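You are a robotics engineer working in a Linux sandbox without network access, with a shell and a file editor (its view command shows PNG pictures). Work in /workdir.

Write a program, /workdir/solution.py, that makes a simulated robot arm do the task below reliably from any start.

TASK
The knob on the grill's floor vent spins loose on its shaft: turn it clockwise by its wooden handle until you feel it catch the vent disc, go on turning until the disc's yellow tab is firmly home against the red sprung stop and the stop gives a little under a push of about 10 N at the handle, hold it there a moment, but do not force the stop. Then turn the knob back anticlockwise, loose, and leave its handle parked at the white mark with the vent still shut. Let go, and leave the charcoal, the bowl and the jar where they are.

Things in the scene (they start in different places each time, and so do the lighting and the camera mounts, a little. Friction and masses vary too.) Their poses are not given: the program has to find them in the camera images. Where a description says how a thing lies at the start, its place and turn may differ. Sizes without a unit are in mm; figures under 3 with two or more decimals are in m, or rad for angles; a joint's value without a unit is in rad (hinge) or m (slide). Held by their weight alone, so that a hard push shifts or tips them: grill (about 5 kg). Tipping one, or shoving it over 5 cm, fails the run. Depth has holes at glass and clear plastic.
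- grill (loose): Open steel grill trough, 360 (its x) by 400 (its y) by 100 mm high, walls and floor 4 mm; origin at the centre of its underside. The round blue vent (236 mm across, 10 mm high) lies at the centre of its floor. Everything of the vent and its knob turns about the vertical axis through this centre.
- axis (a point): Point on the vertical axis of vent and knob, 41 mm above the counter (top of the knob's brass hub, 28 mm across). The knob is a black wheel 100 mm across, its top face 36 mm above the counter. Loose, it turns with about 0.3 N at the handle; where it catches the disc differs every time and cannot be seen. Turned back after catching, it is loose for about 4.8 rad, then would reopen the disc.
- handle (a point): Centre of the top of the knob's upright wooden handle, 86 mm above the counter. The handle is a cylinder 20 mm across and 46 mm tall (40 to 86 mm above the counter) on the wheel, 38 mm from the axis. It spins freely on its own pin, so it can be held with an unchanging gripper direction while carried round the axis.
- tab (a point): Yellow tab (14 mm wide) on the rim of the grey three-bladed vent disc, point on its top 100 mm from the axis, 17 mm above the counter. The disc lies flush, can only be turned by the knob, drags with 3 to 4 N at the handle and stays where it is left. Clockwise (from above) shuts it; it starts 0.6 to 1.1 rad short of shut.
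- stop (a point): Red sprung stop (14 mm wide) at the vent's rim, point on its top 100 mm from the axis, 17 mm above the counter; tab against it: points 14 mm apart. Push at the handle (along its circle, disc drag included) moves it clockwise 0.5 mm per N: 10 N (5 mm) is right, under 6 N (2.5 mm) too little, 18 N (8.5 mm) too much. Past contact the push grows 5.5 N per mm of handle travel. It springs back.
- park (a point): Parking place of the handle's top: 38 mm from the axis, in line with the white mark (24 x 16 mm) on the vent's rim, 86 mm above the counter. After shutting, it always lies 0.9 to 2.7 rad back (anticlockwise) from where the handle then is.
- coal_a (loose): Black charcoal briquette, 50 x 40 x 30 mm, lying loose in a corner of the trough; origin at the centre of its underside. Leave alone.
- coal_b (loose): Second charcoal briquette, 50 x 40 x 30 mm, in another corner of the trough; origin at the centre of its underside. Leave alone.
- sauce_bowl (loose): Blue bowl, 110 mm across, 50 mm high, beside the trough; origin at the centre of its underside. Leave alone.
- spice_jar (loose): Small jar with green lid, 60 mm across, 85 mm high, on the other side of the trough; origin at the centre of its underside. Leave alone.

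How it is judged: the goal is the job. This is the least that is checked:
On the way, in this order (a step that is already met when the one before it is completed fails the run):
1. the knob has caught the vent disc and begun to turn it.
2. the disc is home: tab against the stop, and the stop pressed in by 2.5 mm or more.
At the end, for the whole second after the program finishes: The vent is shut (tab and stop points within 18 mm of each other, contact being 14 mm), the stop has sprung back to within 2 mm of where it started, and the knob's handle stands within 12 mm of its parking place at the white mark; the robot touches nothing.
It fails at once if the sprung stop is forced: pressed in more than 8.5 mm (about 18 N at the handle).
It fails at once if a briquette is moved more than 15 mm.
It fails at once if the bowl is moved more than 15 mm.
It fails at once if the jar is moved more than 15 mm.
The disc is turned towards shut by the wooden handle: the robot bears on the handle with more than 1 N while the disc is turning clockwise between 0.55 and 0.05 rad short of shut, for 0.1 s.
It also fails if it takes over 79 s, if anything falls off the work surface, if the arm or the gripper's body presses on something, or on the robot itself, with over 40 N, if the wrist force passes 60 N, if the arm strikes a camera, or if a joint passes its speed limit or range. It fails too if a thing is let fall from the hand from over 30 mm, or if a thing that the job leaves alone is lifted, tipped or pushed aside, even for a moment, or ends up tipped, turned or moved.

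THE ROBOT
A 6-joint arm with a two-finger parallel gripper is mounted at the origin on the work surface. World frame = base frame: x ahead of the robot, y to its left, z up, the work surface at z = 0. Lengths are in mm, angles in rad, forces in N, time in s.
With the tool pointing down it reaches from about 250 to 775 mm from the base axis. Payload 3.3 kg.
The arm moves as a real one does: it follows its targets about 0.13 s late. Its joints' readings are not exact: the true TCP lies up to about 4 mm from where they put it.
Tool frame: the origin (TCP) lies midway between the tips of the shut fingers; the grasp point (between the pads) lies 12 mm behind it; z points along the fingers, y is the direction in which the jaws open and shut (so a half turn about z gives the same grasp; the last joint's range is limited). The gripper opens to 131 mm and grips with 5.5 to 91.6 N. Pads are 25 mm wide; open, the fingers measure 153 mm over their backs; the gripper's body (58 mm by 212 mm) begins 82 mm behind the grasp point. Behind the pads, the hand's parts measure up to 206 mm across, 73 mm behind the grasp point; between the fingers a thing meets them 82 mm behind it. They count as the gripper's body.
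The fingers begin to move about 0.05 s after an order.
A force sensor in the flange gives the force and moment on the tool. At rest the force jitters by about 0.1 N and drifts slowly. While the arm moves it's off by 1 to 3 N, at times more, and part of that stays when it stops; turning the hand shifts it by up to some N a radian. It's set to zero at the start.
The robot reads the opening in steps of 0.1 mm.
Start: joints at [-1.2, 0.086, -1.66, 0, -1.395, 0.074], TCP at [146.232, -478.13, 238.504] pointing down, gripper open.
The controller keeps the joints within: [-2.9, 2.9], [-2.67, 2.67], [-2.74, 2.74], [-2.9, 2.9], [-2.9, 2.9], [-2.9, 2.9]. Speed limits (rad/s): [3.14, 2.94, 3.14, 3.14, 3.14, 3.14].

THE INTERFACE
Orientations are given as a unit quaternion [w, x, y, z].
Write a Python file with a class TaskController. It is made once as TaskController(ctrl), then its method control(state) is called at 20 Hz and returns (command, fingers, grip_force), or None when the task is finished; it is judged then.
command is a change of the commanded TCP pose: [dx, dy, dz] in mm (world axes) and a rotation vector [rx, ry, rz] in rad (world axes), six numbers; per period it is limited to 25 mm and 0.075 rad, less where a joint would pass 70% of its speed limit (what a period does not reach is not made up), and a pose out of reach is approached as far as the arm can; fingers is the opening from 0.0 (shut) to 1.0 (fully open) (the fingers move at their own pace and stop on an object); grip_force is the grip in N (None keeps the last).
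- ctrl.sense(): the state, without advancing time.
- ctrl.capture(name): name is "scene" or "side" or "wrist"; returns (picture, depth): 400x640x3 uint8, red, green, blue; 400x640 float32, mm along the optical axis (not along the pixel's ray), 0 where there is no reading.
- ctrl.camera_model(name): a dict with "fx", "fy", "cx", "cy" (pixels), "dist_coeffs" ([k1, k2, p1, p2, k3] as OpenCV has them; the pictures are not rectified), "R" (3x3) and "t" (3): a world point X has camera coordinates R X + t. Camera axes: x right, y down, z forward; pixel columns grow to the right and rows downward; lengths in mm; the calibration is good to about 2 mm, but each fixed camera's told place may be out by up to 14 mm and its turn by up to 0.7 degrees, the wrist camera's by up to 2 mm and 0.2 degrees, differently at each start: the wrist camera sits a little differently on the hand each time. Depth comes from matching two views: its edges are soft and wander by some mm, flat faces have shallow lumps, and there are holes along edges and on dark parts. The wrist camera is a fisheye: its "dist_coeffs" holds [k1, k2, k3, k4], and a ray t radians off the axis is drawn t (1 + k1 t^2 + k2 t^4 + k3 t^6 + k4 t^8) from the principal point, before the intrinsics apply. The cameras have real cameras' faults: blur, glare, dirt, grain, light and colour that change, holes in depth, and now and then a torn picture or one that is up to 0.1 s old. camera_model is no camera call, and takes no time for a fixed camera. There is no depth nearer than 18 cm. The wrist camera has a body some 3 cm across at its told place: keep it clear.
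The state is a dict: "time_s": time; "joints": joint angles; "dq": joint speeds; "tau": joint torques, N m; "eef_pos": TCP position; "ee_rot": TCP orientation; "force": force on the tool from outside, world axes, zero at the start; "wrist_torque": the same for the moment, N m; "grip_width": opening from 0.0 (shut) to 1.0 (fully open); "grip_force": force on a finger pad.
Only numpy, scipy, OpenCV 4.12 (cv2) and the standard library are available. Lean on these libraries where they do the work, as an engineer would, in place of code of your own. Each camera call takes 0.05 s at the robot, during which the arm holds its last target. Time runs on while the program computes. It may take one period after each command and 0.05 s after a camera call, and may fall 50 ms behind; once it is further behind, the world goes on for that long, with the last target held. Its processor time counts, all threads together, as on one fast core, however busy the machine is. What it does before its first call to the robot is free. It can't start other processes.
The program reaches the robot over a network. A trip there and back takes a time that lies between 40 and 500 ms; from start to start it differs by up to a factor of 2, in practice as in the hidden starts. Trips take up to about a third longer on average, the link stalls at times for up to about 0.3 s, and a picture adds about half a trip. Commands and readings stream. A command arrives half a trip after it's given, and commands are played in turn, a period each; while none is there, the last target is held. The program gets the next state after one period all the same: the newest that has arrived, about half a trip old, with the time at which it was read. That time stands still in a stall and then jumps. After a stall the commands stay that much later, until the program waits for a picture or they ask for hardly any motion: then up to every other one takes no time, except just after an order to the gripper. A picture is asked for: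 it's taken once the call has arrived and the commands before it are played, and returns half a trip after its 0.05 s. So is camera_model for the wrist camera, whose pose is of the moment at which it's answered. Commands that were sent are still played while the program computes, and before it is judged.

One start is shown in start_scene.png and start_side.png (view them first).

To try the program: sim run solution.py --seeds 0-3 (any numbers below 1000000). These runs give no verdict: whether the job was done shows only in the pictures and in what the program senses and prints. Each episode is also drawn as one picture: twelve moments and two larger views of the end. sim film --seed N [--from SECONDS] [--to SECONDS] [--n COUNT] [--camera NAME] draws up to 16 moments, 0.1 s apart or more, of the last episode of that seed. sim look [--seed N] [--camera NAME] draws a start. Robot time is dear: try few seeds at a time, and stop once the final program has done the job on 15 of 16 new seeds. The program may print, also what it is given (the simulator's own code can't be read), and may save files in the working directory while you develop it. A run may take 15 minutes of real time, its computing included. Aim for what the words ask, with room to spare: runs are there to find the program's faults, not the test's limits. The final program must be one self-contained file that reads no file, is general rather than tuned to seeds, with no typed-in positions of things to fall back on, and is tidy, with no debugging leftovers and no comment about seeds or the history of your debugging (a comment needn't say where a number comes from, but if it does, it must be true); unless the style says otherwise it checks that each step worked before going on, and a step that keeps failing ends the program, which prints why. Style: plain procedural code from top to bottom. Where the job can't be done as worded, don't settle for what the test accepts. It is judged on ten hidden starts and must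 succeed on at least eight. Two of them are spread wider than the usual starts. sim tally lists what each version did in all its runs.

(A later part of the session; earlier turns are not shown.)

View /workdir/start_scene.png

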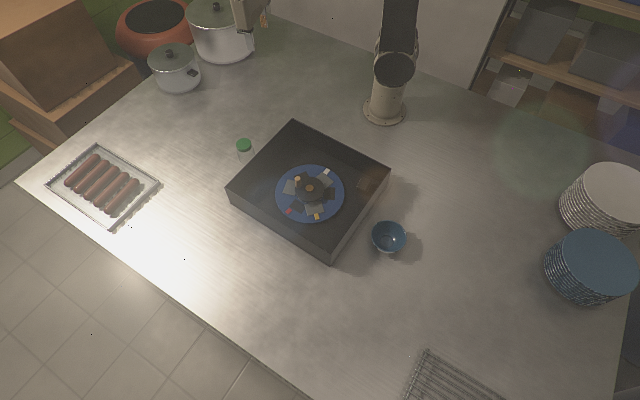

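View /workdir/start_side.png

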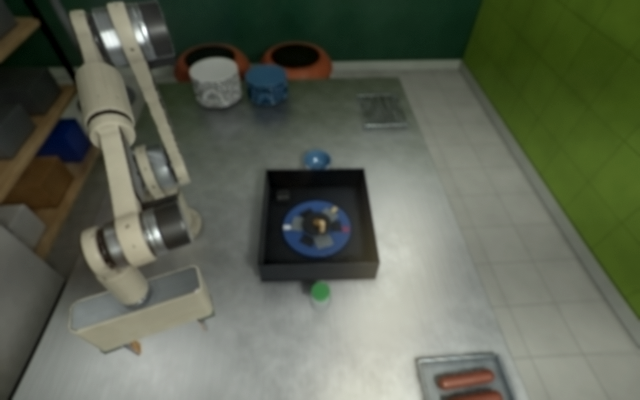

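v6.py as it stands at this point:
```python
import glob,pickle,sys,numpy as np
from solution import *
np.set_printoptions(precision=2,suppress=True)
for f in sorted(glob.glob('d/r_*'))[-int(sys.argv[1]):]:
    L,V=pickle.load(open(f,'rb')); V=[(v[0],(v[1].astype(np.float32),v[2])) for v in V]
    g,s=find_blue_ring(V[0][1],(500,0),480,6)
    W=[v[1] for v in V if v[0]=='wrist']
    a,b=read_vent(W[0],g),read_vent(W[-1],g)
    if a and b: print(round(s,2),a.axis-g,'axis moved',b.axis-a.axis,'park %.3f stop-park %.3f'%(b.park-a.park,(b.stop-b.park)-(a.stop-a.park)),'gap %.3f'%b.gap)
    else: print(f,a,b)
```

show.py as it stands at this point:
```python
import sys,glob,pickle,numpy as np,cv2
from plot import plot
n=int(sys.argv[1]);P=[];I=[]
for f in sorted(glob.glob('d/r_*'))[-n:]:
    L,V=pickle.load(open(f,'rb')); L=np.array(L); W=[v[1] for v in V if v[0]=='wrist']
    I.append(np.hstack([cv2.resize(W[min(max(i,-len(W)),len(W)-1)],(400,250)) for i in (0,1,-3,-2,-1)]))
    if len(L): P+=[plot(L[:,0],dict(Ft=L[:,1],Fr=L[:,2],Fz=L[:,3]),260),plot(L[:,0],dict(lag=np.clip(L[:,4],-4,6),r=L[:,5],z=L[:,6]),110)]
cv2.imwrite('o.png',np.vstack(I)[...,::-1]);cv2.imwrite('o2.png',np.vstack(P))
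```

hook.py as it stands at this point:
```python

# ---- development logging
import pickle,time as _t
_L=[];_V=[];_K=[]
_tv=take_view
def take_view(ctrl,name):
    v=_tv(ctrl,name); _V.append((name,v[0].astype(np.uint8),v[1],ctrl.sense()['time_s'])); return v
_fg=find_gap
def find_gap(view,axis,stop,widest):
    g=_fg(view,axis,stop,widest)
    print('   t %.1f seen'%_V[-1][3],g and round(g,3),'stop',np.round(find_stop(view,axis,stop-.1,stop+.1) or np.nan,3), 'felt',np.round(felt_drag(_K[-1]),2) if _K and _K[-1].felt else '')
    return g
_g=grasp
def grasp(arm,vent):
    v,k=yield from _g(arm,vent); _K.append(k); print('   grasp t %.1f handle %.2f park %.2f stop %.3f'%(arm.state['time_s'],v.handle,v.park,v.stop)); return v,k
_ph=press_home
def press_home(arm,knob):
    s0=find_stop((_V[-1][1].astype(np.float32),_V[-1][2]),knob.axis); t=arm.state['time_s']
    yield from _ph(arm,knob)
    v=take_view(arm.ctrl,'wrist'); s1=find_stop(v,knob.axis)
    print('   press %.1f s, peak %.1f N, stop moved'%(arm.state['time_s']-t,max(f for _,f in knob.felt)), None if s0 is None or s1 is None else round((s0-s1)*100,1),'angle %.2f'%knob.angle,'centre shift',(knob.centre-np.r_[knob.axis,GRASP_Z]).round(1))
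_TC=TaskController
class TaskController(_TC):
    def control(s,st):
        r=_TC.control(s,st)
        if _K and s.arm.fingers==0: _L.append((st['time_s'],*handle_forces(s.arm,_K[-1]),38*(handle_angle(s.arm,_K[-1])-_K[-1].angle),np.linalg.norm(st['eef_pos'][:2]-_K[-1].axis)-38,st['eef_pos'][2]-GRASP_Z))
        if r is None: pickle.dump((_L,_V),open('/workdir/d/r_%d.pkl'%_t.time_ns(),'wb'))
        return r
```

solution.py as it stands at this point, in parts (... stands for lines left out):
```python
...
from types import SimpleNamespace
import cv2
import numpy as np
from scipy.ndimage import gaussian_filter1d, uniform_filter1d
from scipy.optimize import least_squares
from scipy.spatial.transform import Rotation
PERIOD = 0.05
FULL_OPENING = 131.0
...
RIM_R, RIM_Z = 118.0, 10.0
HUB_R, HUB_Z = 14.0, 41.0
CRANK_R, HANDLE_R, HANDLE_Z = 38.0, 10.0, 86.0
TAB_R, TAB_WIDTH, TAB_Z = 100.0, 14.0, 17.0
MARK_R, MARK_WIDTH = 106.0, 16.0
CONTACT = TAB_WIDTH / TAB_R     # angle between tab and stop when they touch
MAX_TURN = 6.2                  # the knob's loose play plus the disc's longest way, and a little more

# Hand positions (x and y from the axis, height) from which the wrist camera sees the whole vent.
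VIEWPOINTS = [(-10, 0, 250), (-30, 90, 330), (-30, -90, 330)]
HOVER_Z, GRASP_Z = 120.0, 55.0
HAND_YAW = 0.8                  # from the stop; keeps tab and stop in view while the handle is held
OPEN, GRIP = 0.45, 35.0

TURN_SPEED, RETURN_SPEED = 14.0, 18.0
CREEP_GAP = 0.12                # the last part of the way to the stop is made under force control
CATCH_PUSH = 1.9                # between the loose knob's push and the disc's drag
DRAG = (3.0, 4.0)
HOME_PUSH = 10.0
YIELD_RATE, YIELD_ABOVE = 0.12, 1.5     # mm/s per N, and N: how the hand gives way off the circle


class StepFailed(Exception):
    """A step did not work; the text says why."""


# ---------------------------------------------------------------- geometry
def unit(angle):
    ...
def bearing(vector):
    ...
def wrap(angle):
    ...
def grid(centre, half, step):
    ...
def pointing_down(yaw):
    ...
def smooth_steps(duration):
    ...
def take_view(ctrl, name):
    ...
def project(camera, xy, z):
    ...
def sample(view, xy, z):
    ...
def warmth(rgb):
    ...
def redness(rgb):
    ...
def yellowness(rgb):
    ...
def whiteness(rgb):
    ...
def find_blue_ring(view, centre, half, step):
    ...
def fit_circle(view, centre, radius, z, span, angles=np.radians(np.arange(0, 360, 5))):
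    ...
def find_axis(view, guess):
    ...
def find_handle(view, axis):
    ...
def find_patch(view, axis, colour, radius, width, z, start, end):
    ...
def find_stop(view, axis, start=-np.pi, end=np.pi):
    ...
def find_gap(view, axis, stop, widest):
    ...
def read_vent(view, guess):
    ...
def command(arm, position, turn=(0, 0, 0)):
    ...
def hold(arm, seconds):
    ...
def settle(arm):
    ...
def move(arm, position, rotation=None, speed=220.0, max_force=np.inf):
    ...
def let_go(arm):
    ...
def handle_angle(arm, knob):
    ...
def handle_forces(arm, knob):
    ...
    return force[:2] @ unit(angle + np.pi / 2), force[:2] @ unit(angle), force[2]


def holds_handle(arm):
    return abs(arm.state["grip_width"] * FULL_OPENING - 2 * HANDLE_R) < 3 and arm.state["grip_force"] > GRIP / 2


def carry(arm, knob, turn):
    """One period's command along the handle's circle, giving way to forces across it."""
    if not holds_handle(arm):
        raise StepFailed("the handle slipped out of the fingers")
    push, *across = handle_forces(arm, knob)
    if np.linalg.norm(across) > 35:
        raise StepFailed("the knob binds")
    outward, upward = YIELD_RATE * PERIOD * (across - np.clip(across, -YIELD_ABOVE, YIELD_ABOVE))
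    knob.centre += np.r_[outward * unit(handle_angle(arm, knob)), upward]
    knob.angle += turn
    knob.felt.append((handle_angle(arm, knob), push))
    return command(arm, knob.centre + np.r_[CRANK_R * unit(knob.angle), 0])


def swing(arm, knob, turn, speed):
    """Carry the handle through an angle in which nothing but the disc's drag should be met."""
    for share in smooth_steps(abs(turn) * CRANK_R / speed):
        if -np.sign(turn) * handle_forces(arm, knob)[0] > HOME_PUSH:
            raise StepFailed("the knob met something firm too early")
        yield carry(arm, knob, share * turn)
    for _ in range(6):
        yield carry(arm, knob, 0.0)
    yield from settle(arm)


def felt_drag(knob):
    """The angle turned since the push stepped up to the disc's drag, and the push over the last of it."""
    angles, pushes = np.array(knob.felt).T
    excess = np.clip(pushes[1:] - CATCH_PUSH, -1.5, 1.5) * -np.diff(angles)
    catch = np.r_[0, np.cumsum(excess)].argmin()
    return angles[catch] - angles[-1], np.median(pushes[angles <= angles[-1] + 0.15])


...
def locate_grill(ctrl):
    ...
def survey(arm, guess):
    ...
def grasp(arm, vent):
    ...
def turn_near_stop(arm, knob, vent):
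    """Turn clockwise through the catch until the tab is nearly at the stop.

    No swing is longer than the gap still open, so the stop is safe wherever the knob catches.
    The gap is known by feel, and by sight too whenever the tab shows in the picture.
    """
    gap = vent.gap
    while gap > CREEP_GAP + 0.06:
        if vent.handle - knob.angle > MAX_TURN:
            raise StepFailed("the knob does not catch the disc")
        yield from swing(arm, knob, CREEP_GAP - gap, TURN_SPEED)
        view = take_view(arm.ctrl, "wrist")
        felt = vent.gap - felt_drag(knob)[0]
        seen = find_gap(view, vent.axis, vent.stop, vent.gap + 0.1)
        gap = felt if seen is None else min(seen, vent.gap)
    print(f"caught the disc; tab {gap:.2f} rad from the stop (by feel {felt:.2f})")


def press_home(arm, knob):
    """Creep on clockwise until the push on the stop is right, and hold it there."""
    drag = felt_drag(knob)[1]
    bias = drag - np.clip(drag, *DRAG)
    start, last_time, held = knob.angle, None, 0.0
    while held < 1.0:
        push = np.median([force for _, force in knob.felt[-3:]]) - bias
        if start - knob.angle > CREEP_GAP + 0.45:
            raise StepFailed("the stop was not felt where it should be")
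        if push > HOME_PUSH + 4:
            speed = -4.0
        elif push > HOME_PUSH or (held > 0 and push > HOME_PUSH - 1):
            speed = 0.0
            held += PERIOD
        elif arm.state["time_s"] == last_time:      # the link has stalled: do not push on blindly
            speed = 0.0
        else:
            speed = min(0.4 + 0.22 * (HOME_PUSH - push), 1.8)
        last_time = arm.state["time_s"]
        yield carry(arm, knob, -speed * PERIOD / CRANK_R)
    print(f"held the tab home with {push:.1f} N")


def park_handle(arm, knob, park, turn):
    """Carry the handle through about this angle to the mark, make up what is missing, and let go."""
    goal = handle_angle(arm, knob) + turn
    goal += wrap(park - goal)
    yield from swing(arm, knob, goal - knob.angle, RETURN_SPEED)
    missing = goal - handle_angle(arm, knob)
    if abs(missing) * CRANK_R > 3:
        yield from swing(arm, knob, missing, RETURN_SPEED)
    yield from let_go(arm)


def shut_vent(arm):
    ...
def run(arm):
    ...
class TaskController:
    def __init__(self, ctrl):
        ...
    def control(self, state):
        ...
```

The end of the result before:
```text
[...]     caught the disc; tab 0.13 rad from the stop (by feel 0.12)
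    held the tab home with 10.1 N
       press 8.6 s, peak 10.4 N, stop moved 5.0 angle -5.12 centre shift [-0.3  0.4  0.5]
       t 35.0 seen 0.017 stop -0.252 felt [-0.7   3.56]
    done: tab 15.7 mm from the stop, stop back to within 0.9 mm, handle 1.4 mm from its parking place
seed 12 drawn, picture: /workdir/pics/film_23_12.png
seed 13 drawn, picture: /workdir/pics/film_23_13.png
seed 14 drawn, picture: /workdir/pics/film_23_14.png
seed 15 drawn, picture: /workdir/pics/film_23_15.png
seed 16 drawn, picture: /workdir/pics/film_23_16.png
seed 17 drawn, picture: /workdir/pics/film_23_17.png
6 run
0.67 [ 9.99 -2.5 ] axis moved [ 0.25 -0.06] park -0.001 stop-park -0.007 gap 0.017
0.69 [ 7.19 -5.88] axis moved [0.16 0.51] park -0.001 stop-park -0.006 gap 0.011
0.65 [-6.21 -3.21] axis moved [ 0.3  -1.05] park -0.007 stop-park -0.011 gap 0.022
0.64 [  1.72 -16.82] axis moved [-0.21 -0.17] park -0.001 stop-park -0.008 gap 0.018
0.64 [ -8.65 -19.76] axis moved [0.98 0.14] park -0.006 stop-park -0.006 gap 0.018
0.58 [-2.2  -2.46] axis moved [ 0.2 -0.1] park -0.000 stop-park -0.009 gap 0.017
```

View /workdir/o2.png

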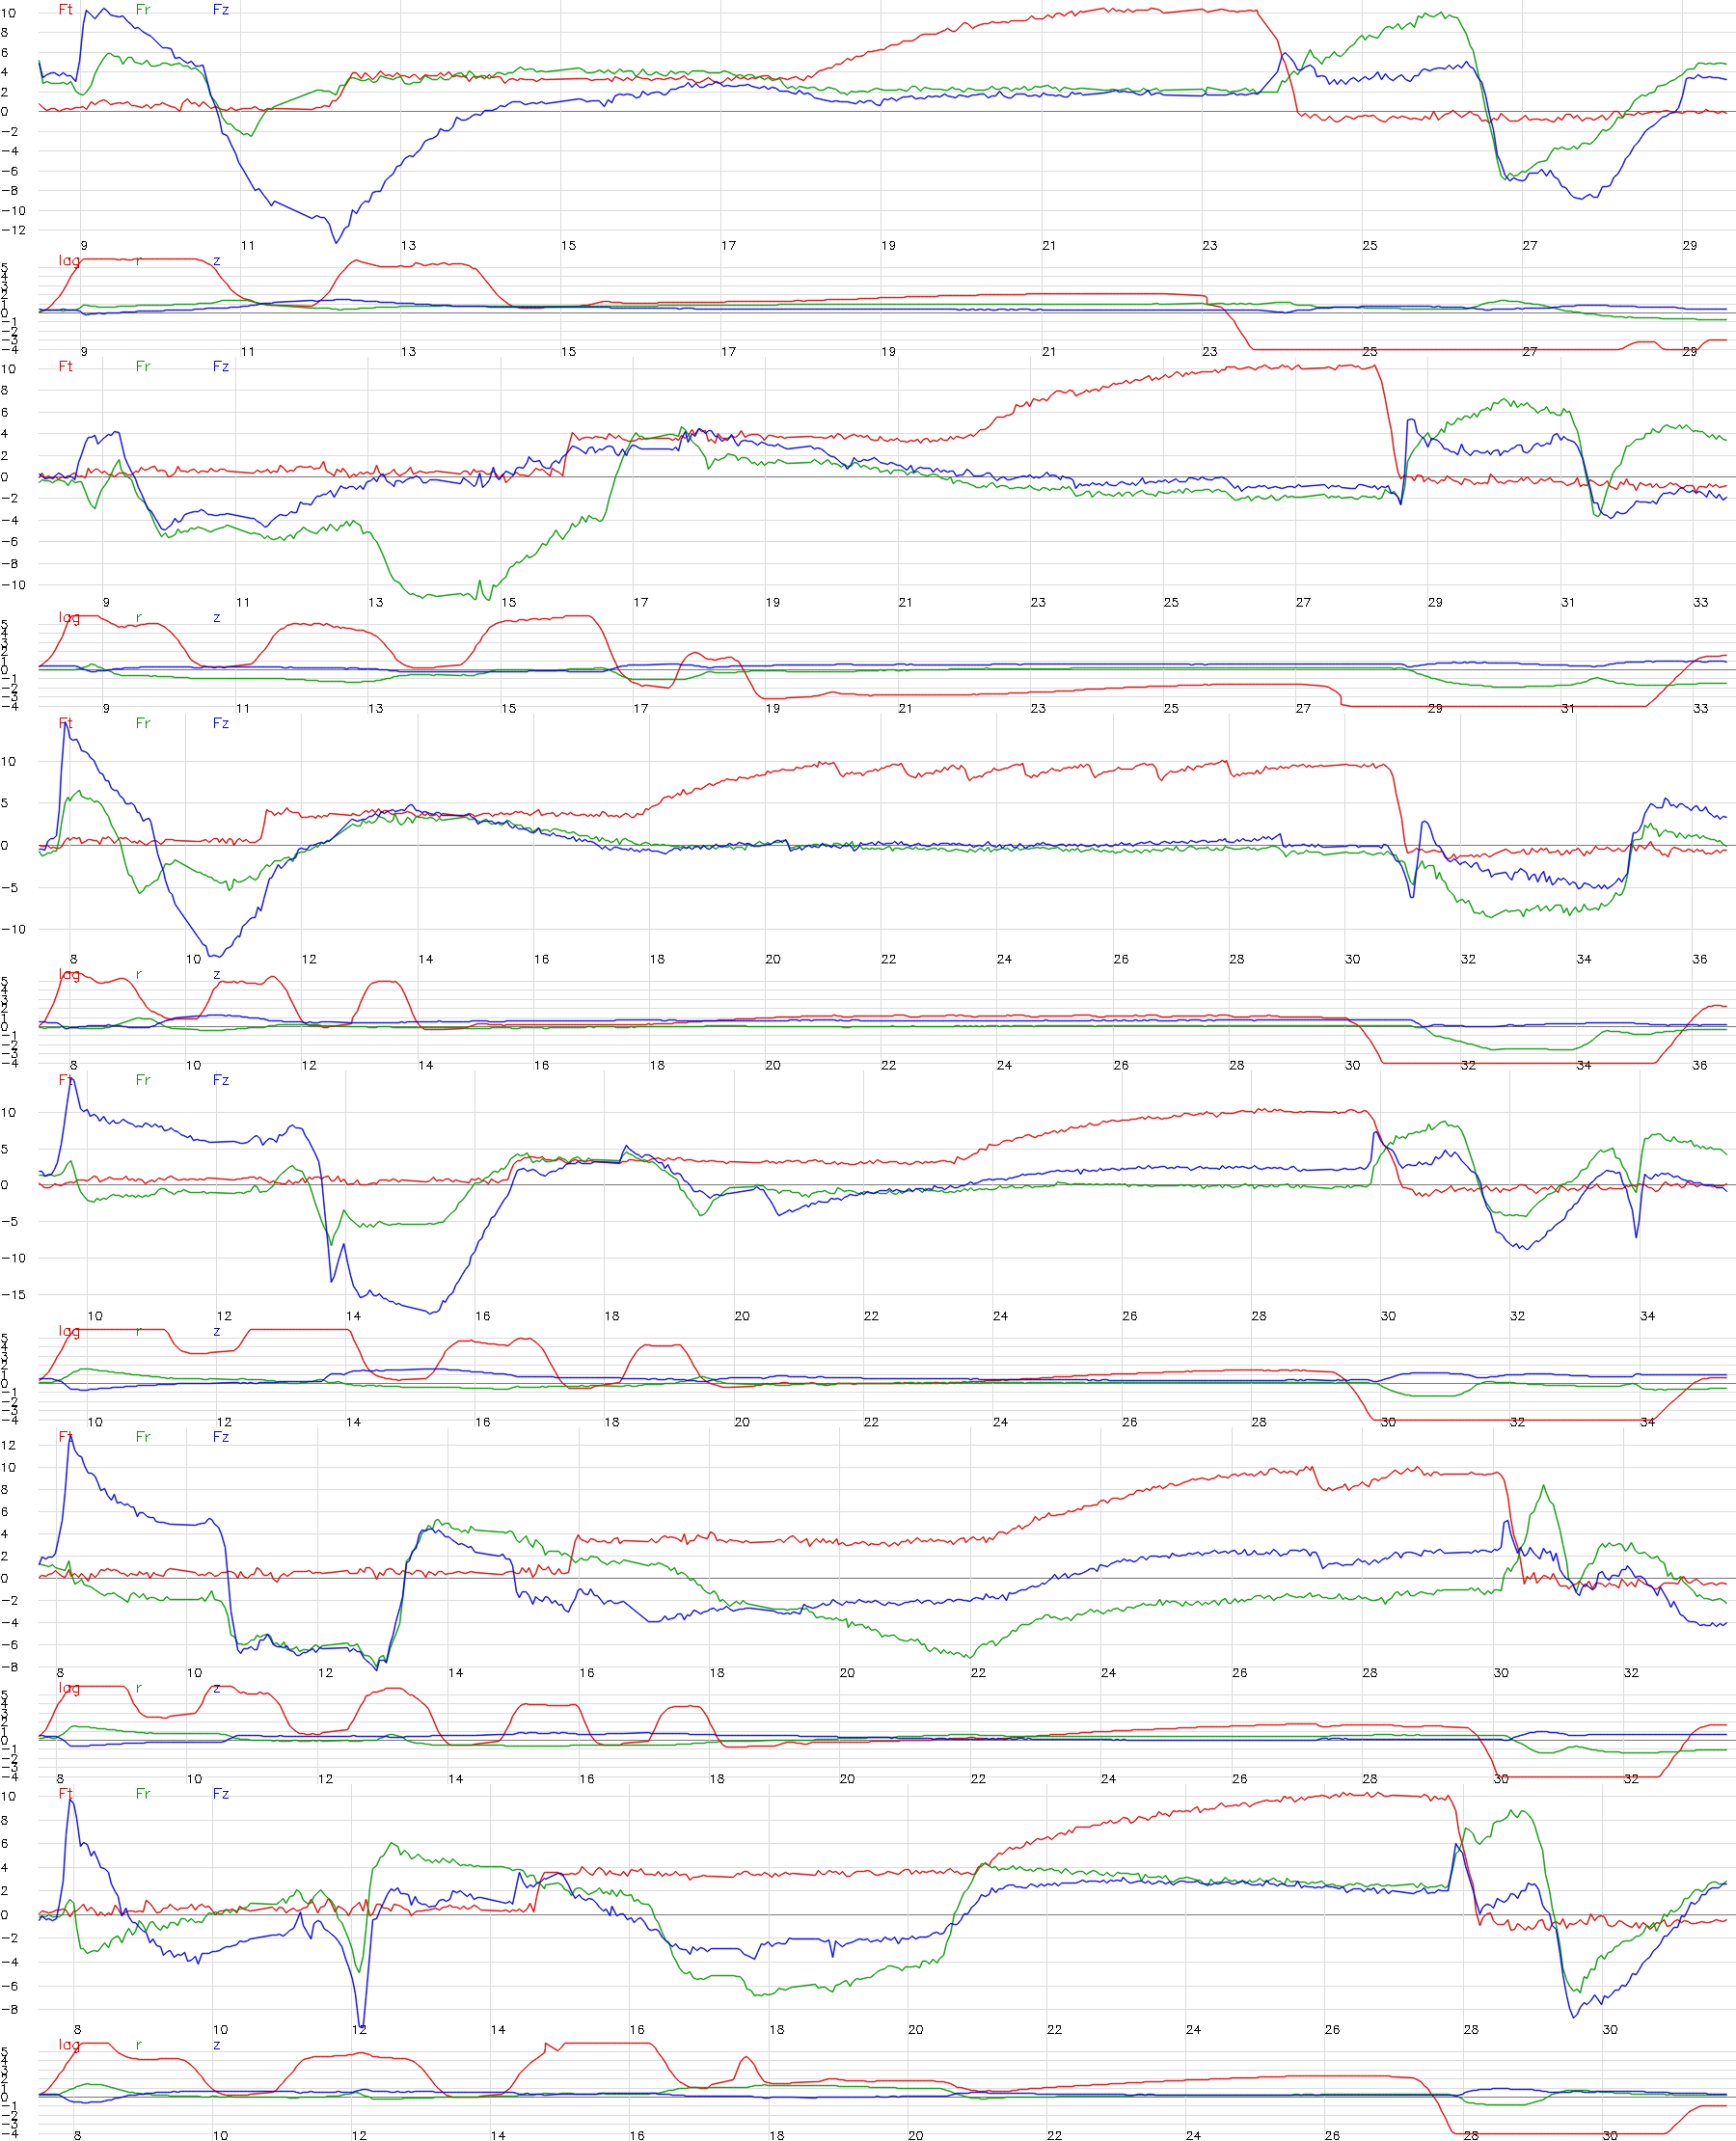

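```bash
cd /workdir; cat > v7.py <<'E'
import glob,pickle,sys,numpy as np
from solution import *
np.set_printoptions(precision=2,suppress=True)
R=[]
for k in (-4,-2,-1):
    f=sorted(glob.glob('d/r_*'))[k]
    L,V=pickle.load(open(f,'rb')); V=[(v[0],(v[1].astype(np.float32),v[2])) for v in V]
    g,s=find_blue_ring(V[0][1],(500,0),480,6)
    W=[v[1] for v in V if v[0]=='wrist']; a=read_vent(W[0],g); print(a)
    for w in W[1:]:
        c=fit_circle(w,a.axis,RIM_R,RIM_Z,7,a.stop+.8+np.linspace(-1.7,1.7,60))
        if c is not None: print(c-a.axis,find_stop(w,a.axis),find_stop(w,c))
    R.append(np.hstack([W[i][0] for i in(1,-3,-2)]))
cv2.imwrite('o.png',np.vstack(R)[...,::-1].astype(np.uint8))
E
python3 v7.py; sim film --seed 12 --from 19 --to 32 --n 6 --camera wrist
```

View /workdir/o.png

```text
namespace(axis=array([493.79,  38.79]), stop=np.float64(-0.35038954731498045), gap=np.float64(0.7641261613885822), handle=np.float64(2.0737806501140117), park=np.float64(2.9306168142853544))
[-2.31 -1.2 ] -0.3468098495057634 -0.3262934592883639
[-2.73 -1.07] -0.36211858495769295 -0.342135382572407
[-2.73 -0.85] -0.3655903864429558 -0.3473866542991074
[-1.95 -5.3 ] -0.45981559116264437 -0.40307413406868664
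[-0.04 -1.  ] -0.3777692624190369 -0.36798997955374424
namespace(axis=array([509.35,  46.24]), stop=np.float64(-0.2366096332957999), gap=np.float64(0.6194770783961578), handle=np.float64(-2.2023178252652693), park=np.float64(3.0455699816141983))
[-0.24 -1.8 ] -0.24364435182289626 -0.2253696141244807
[-1.06 -1.72] -0.24316099974388616 -0.22433076460168075
[-1.42 -2.01] -0.2549896081770396 -0.23135912178935936
[-2.22 -2.69] -0.25307254499607656 -0.22137021131834206
[-0.95 -1.87] -0.30580174197705523 -0.28578989994601134
[0.77 0.29] -0.24511205810352973 -0.24912576800452677
namespace(axis=array([527.8 ,   3.54]), stop=np.float64(-0.24281546781152852), gap=np.float64(1.0086444351058463), handle=np.float64(-2.126946140292305), park=np.float64(3.0421205449206763))
[-0.85 -0.67] -0.2403754929107823 -0.2322261754866905
[-1.4  -1.23] -0.2384374833339469 -0.22326738354694273
[-2.25 -1.41] -0.2506283106471357 -0.23170498297037925
[-2.37 -1.37] -0.25074341933350447 -0.2323281159424465
[-2.72 -1.32] -0.30048101824106693 -0.28164563292490136
[-0.08 -0.49] -0.2525645526758812 -0.24745796822465235
picture: /workdir/pics/part_0_12.png
```

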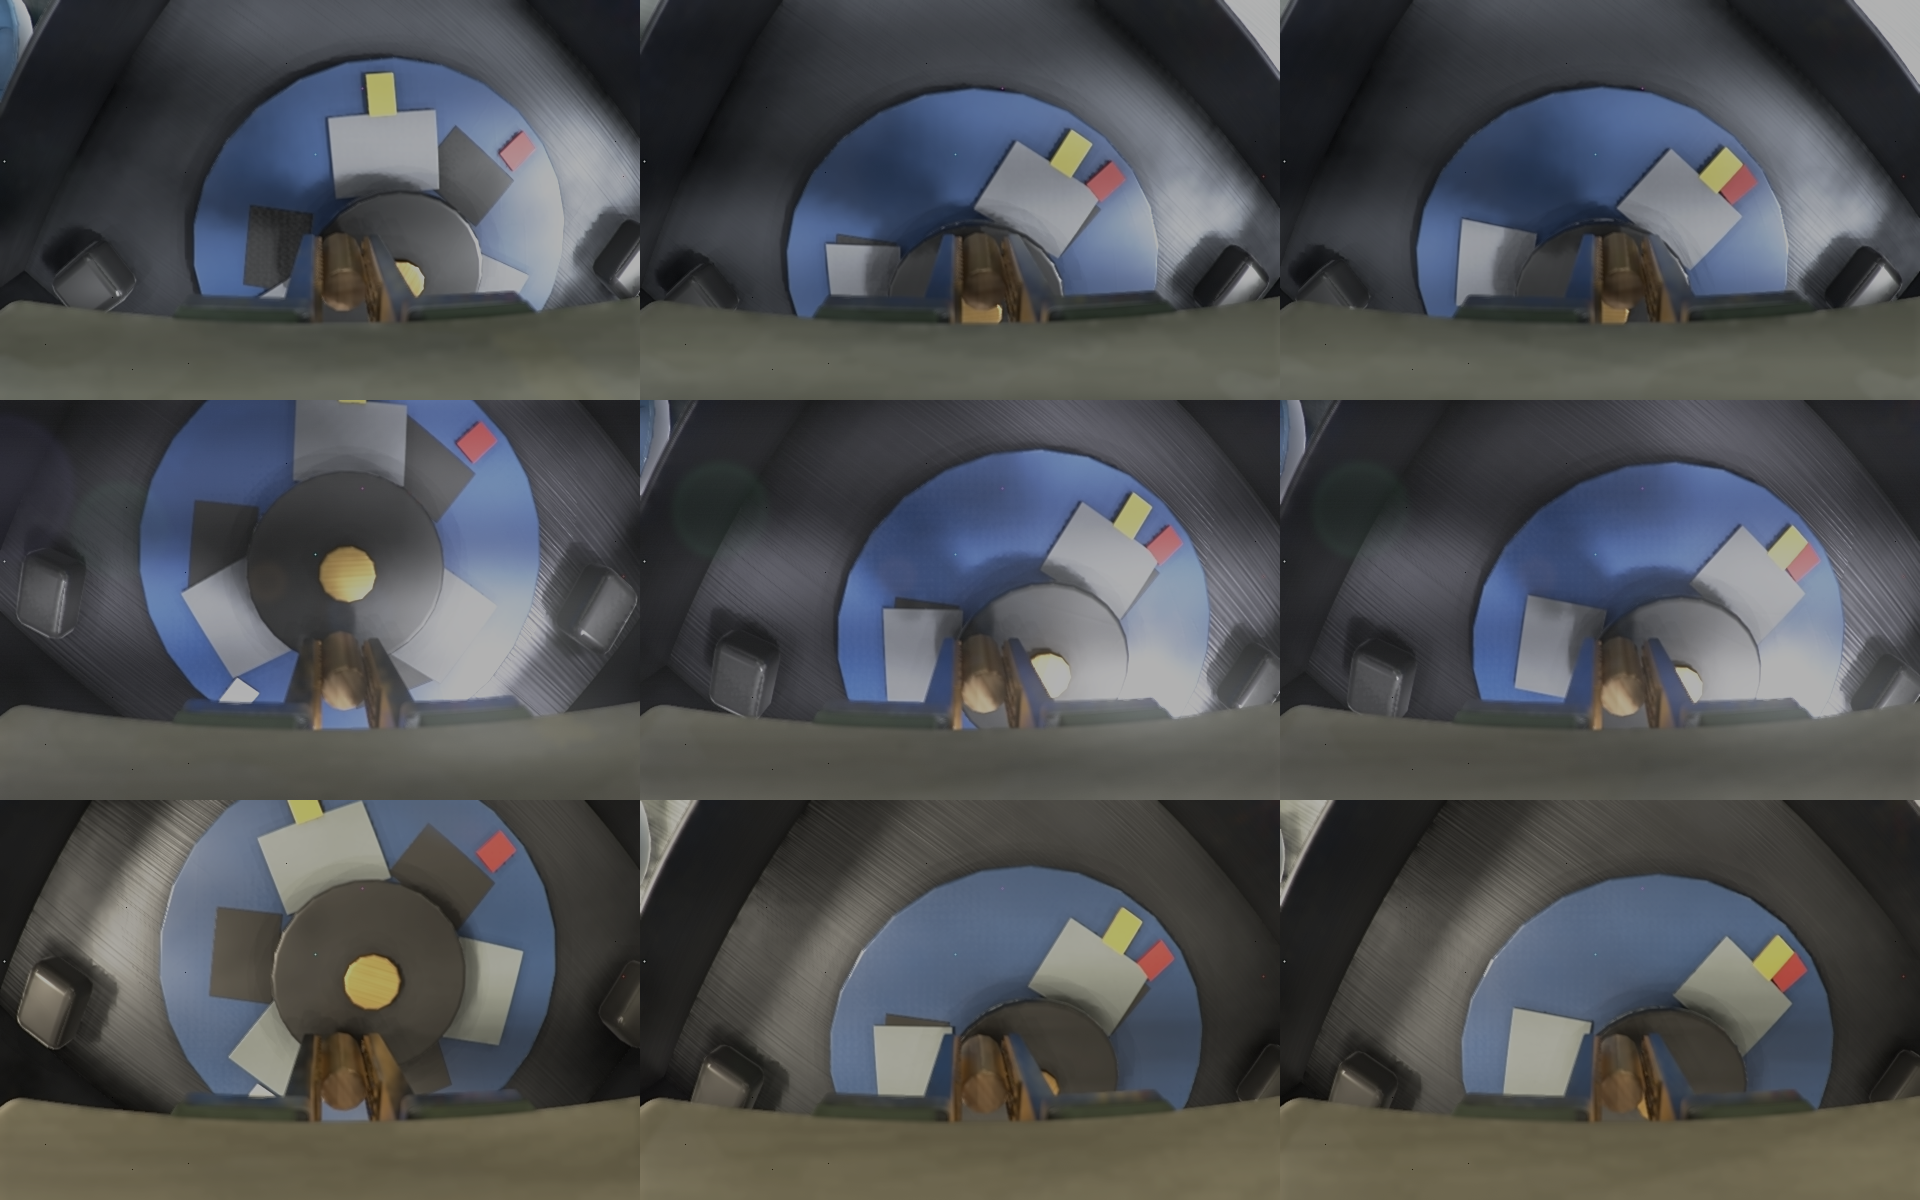

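```bash
cd /workdir; python3 - <<'E'
s=open('solution.py').read()
s=s.replace("OPEN, GRIP = 0.45, 35.0","OPEN, GRIP = 0.45, 50.0")
s=s.replace("TURN_SPEED, RETURN_SPEED = 14.0, 18.0","TURN_SPEED = 13.0").replace("RETURN_SPEED)","TURN_SPEED)")
s=s.replace(", TURN_SPEED)",")").replace("def swing(arm, knob, turn, speed):","def swing(arm, knob, turn):").replace("abs(turn) * CRANK_R / speed","abs(turn) * CRANK_R / TURN_SPEED")
s=s.replace("""YIELD_RATE, YIELD_ABOVE = 0.12, 1.5     # mm/s per N, and N: how the hand gives way off the circle
""","""LEAN = 20.0                     # downward load on the handle, so that the grill does not slide
YIELD_RATE = np.array([0.2, 0.12])      # mm/s per N, outward and upward
YIELD_ABOVE = 1.5
""")
s=s.replace('''giving way to forces across it."""''','''giving way radially and leaning down on it."""''')
s=s.replace("""    push, *across = handle_forces(arm, knob)
    if np.linalg.norm(across) > 35:
        raise StepFailed("the knob binds")
    outward, upward = YIELD_RATE * PERIOD * (across - np.clip(across, -YIELD_ABOVE, YIELD_ABOVE))
    knob.centre += np.r_[outward * unit(handle_angle(arm, knob)), upward]
""","""    push, *across = handle_forces(arm, knob)
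    if np.linalg.norm(across) > 48:
        raise StepFailed("the knob binds")
    excess = np.subtract(across, (0, lean))
    outward, upward = YIELD_RATE * PERIOD * (excess - np.clip(excess, -YIELD_ABOVE, YIELD_ABOVE))
    knob.centre += np.r_[outward * unit(handle_angle(arm, knob)), upward]
    knob.centre[2] = max(knob.centre[2], GRASP_Z - 6)
""")
s=s.replace("def carry(arm, knob, turn):","def carry(arm, knob, turn, lean=LEAN):")
a=s.index("def press_home"); b=s.index("def park_handle")
s=s[:a]+'''def press_home(arm, knob):
    """Creep on clockwise until the push on the stop is right, and hold it there for a second."""
    drag = felt_drag(knob)[1]
    bias = drag - np.clip(drag, *DRAG)
    start, last_time = knob.angle, None
    record, record_angle = 0.0, start
    while (push := recent_push(knob) - bias) < HOME_PUSH:
        if push > record + 0.5:
            record, record_angle = push, handle_angle(arm, knob)
        if record > LEAST_PUSH and (record_angle - handle_angle(arm, knob)) * CRANK_R > 1.2:
            print("the push grows no more: the grill begins to slide")
            break
        if start - knob.angle > CREEP_GAP + 0.35:
            raise StepFailed("the stop was not felt where it should be")
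        stalled = arm.state["time_s"] == last_time
        last_time = arm.state["time_s"]
        speed = 0.0 if stalled else min(0.4 + 0.22 * (HOME_PUSH - push), 1.8)
        yield carry(arm, knob, -speed * PERIOD / CRANK_R)
    for _ in range(round(1.2 / PERIOD)):
        ease_off = 4.0 if recent_push(knob) - bias > HOME_PUSH + 4 else 0.0
        yield carry(arm, knob, ease_off * PERIOD / CRANK_R)
    print(f"held the tab home with {recent_push(knob) - bias:.1f} N")


'''+s[b:]
s=s.replace("HOME_PUSH = 10.0","HOME_PUSH, LEAST_PUSH = 10.0, 7.0")
s=s.replace('''def felt_drag(knob):''','''def recent_push(knob):
    return np.median([push for _, push in knob.felt[-3:]])


def felt_drag(knob):''')
s=s.replace('''        yield from swing(arm, knob, missing)
    yield from let_go(arm)''','''        yield from swing(arm, knob, missing)
    for _ in range(round(1.0 / PERIOD)):
        yield carry(arm, knob, 0.0, lean=0.0)
    yield from let_go(arm)''')
open('solution.py','w').write(s)
h=open('hook.py').read()
h=h.replace("def press_home(arm,knob):\n    s0=find_stop((_V[-1][1].astype(np.float32),_V[-1][2]),knob.axis)","""def _rim(v,knob):
    s=find_stop(v,knob.axis)
    c=None if s is None else fit_circle(v,knob.axis,RIM_R,RIM_Z,7,s+.8+np.linspace(-1.7,1.7,60))
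    return (None,None) if c is None else (c,find_stop(v,c))
def press_home(arm,knob):
    c0,s0=_rim((_V[-1][1].astype(np.float32),_V[-1][2]),knob)""").replace("s1=find_stop(v,knob.axis)","c1,s1=_rim(v,knob)").replace("'angle %.2f'","'rim moved',None if c0 is None or c1 is None else (c1-c0).round(1),'angle %.2f'")
open('hook.py','w').write(h)
E
cat solution.py hook.py > dev.py; sim run dev.py --seeds 12,16,2,15 | grep -v seen; python3 v6.py 4; python3 show.py 4
```

View /workdir/o2.png

```text
seed 12: ran (39.02 s)
  peaks (forces smoothed over 0.04 s; joint_speed as a share of its limit): {'wrist_N': 24.68, 'joint_speed': 0.24}
  printed:
    vent at [494.  39.], 0.77 rad short of shut
       grasp t 7.3 handle 2.07 park 2.93 stop -0.351
    caught the disc; tab 0.12 rad from the stop (by feel 0.13)
    held the tab home with 10.1 N
       press 8.7 s, peak 10.3 N, stop moved 5.4 rim moved [-0.2  0. ] angle 0.13 centre shift [-0.4  0.2 -2.1]
    done: tab 16.1 mm from the stop, stop back to within 1.0 mm, handle 0.2 mm from its parking place
seed 16: ran (41.09 s, 0.05 s of it while the program computed)
  peaks (forces smoothed over 0.04 s; joint_speed as a share of its limit): {'wrist_N': 26.99, 'joint_speed': 0.28}
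  printed:
    vent at [509.  46.], 0.62 rad short of shut
       grasp t 7.7 handle -2.20 park 3.05 stop -0.237
    caught the disc; tab 0.12 rad from the stop (by feel 0.10)
    held the tab home with 10.0 N
       press 10.0 s, peak 10.3 N, stop moved 6.0 rim moved [-0.4  0. ] angle -4.96 centre shift [-3.2  1.8 -1.3]
    done: tab 15.8 mm from the stop, stop back to within 1.0 mm, handle 2.2 mm from its parking place
seed 2: ran (38.87 s)
  peaks (forces smoothed over 0.04 s; joint_speed as a share of its limit): {'wrist_N': 28.11, 'joint_speed': 0.24}
  printed:
    vent at [616. -58.], 0.93 rad short of shut
       grasp t 7.4 handle 3.04 park 2.88 stop -0.404
    caught the disc; tab 0.17 rad from the stop (by feel 0.15)
    held the tab home with 10.2 N
       press 10.4 s, peak 10.5 N, stop moved 5.4 rim moved [-0.2  0.1] angle 0.80 centre shift [-2.4  2.4 -1.8]
    done: tab 15.7 mm from the stop, stop back to within 0.9 mm, handle 3.8 mm from its parking place
seed 15: ran (43.53 s)
  peaks (forces smoothed over 0.04 s; joint_speed as a share of its limit): {'wrist_N': 25.24, 'joint_speed': 0.2}
  printed:
    vent at [615.  42.], 0.94 rad short of shut
       grasp t 7.7 handle -3.11 park 2.68 stop -0.601
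    caught the disc; tab 0.13 rad from the stop (by feel 0.10)
    held the tab home with 10.3 N
       press 9.2 s, peak 10.5 N, stop moved 5.7 rim moved [-0.1  0.2] angle -6.38 centre shift [-0.9  1.  -2.8]
    done: tab 15.1 mm from the stop, stop back to within 0.8 mm, handle 4.6 mm from its parking place
seed 2 drawn, picture: /workdir/pics/film_27_2.png
seed 12 drawn, picture: /workdir/pics/film_27_12.png
seed 15 drawn, picture: /workdir/pics/film_27_15.png
seed 16 drawn, picture: /workdir/pics/film_27_16.png
4 run
0.65 [  7.86 -16.45] axis moved [ 0.29 -0.21] park -0.002 stop-park -0.007 gap 0.017
0.65 [-6.2 -3.2] axis moved [ 0.23 -0.08] park -0.001 stop-park -0.009 gap 0.021
0.64 [ -8.65 -19.76] axis moved [ 0.35 -0.29] park -0.003 stop-park -0.007 gap 0.018
0.69 [ 7.3  -5.87] axis moved [-0.45 -0.07] park -0.001 stop-park -0.007 gap 0.011
```

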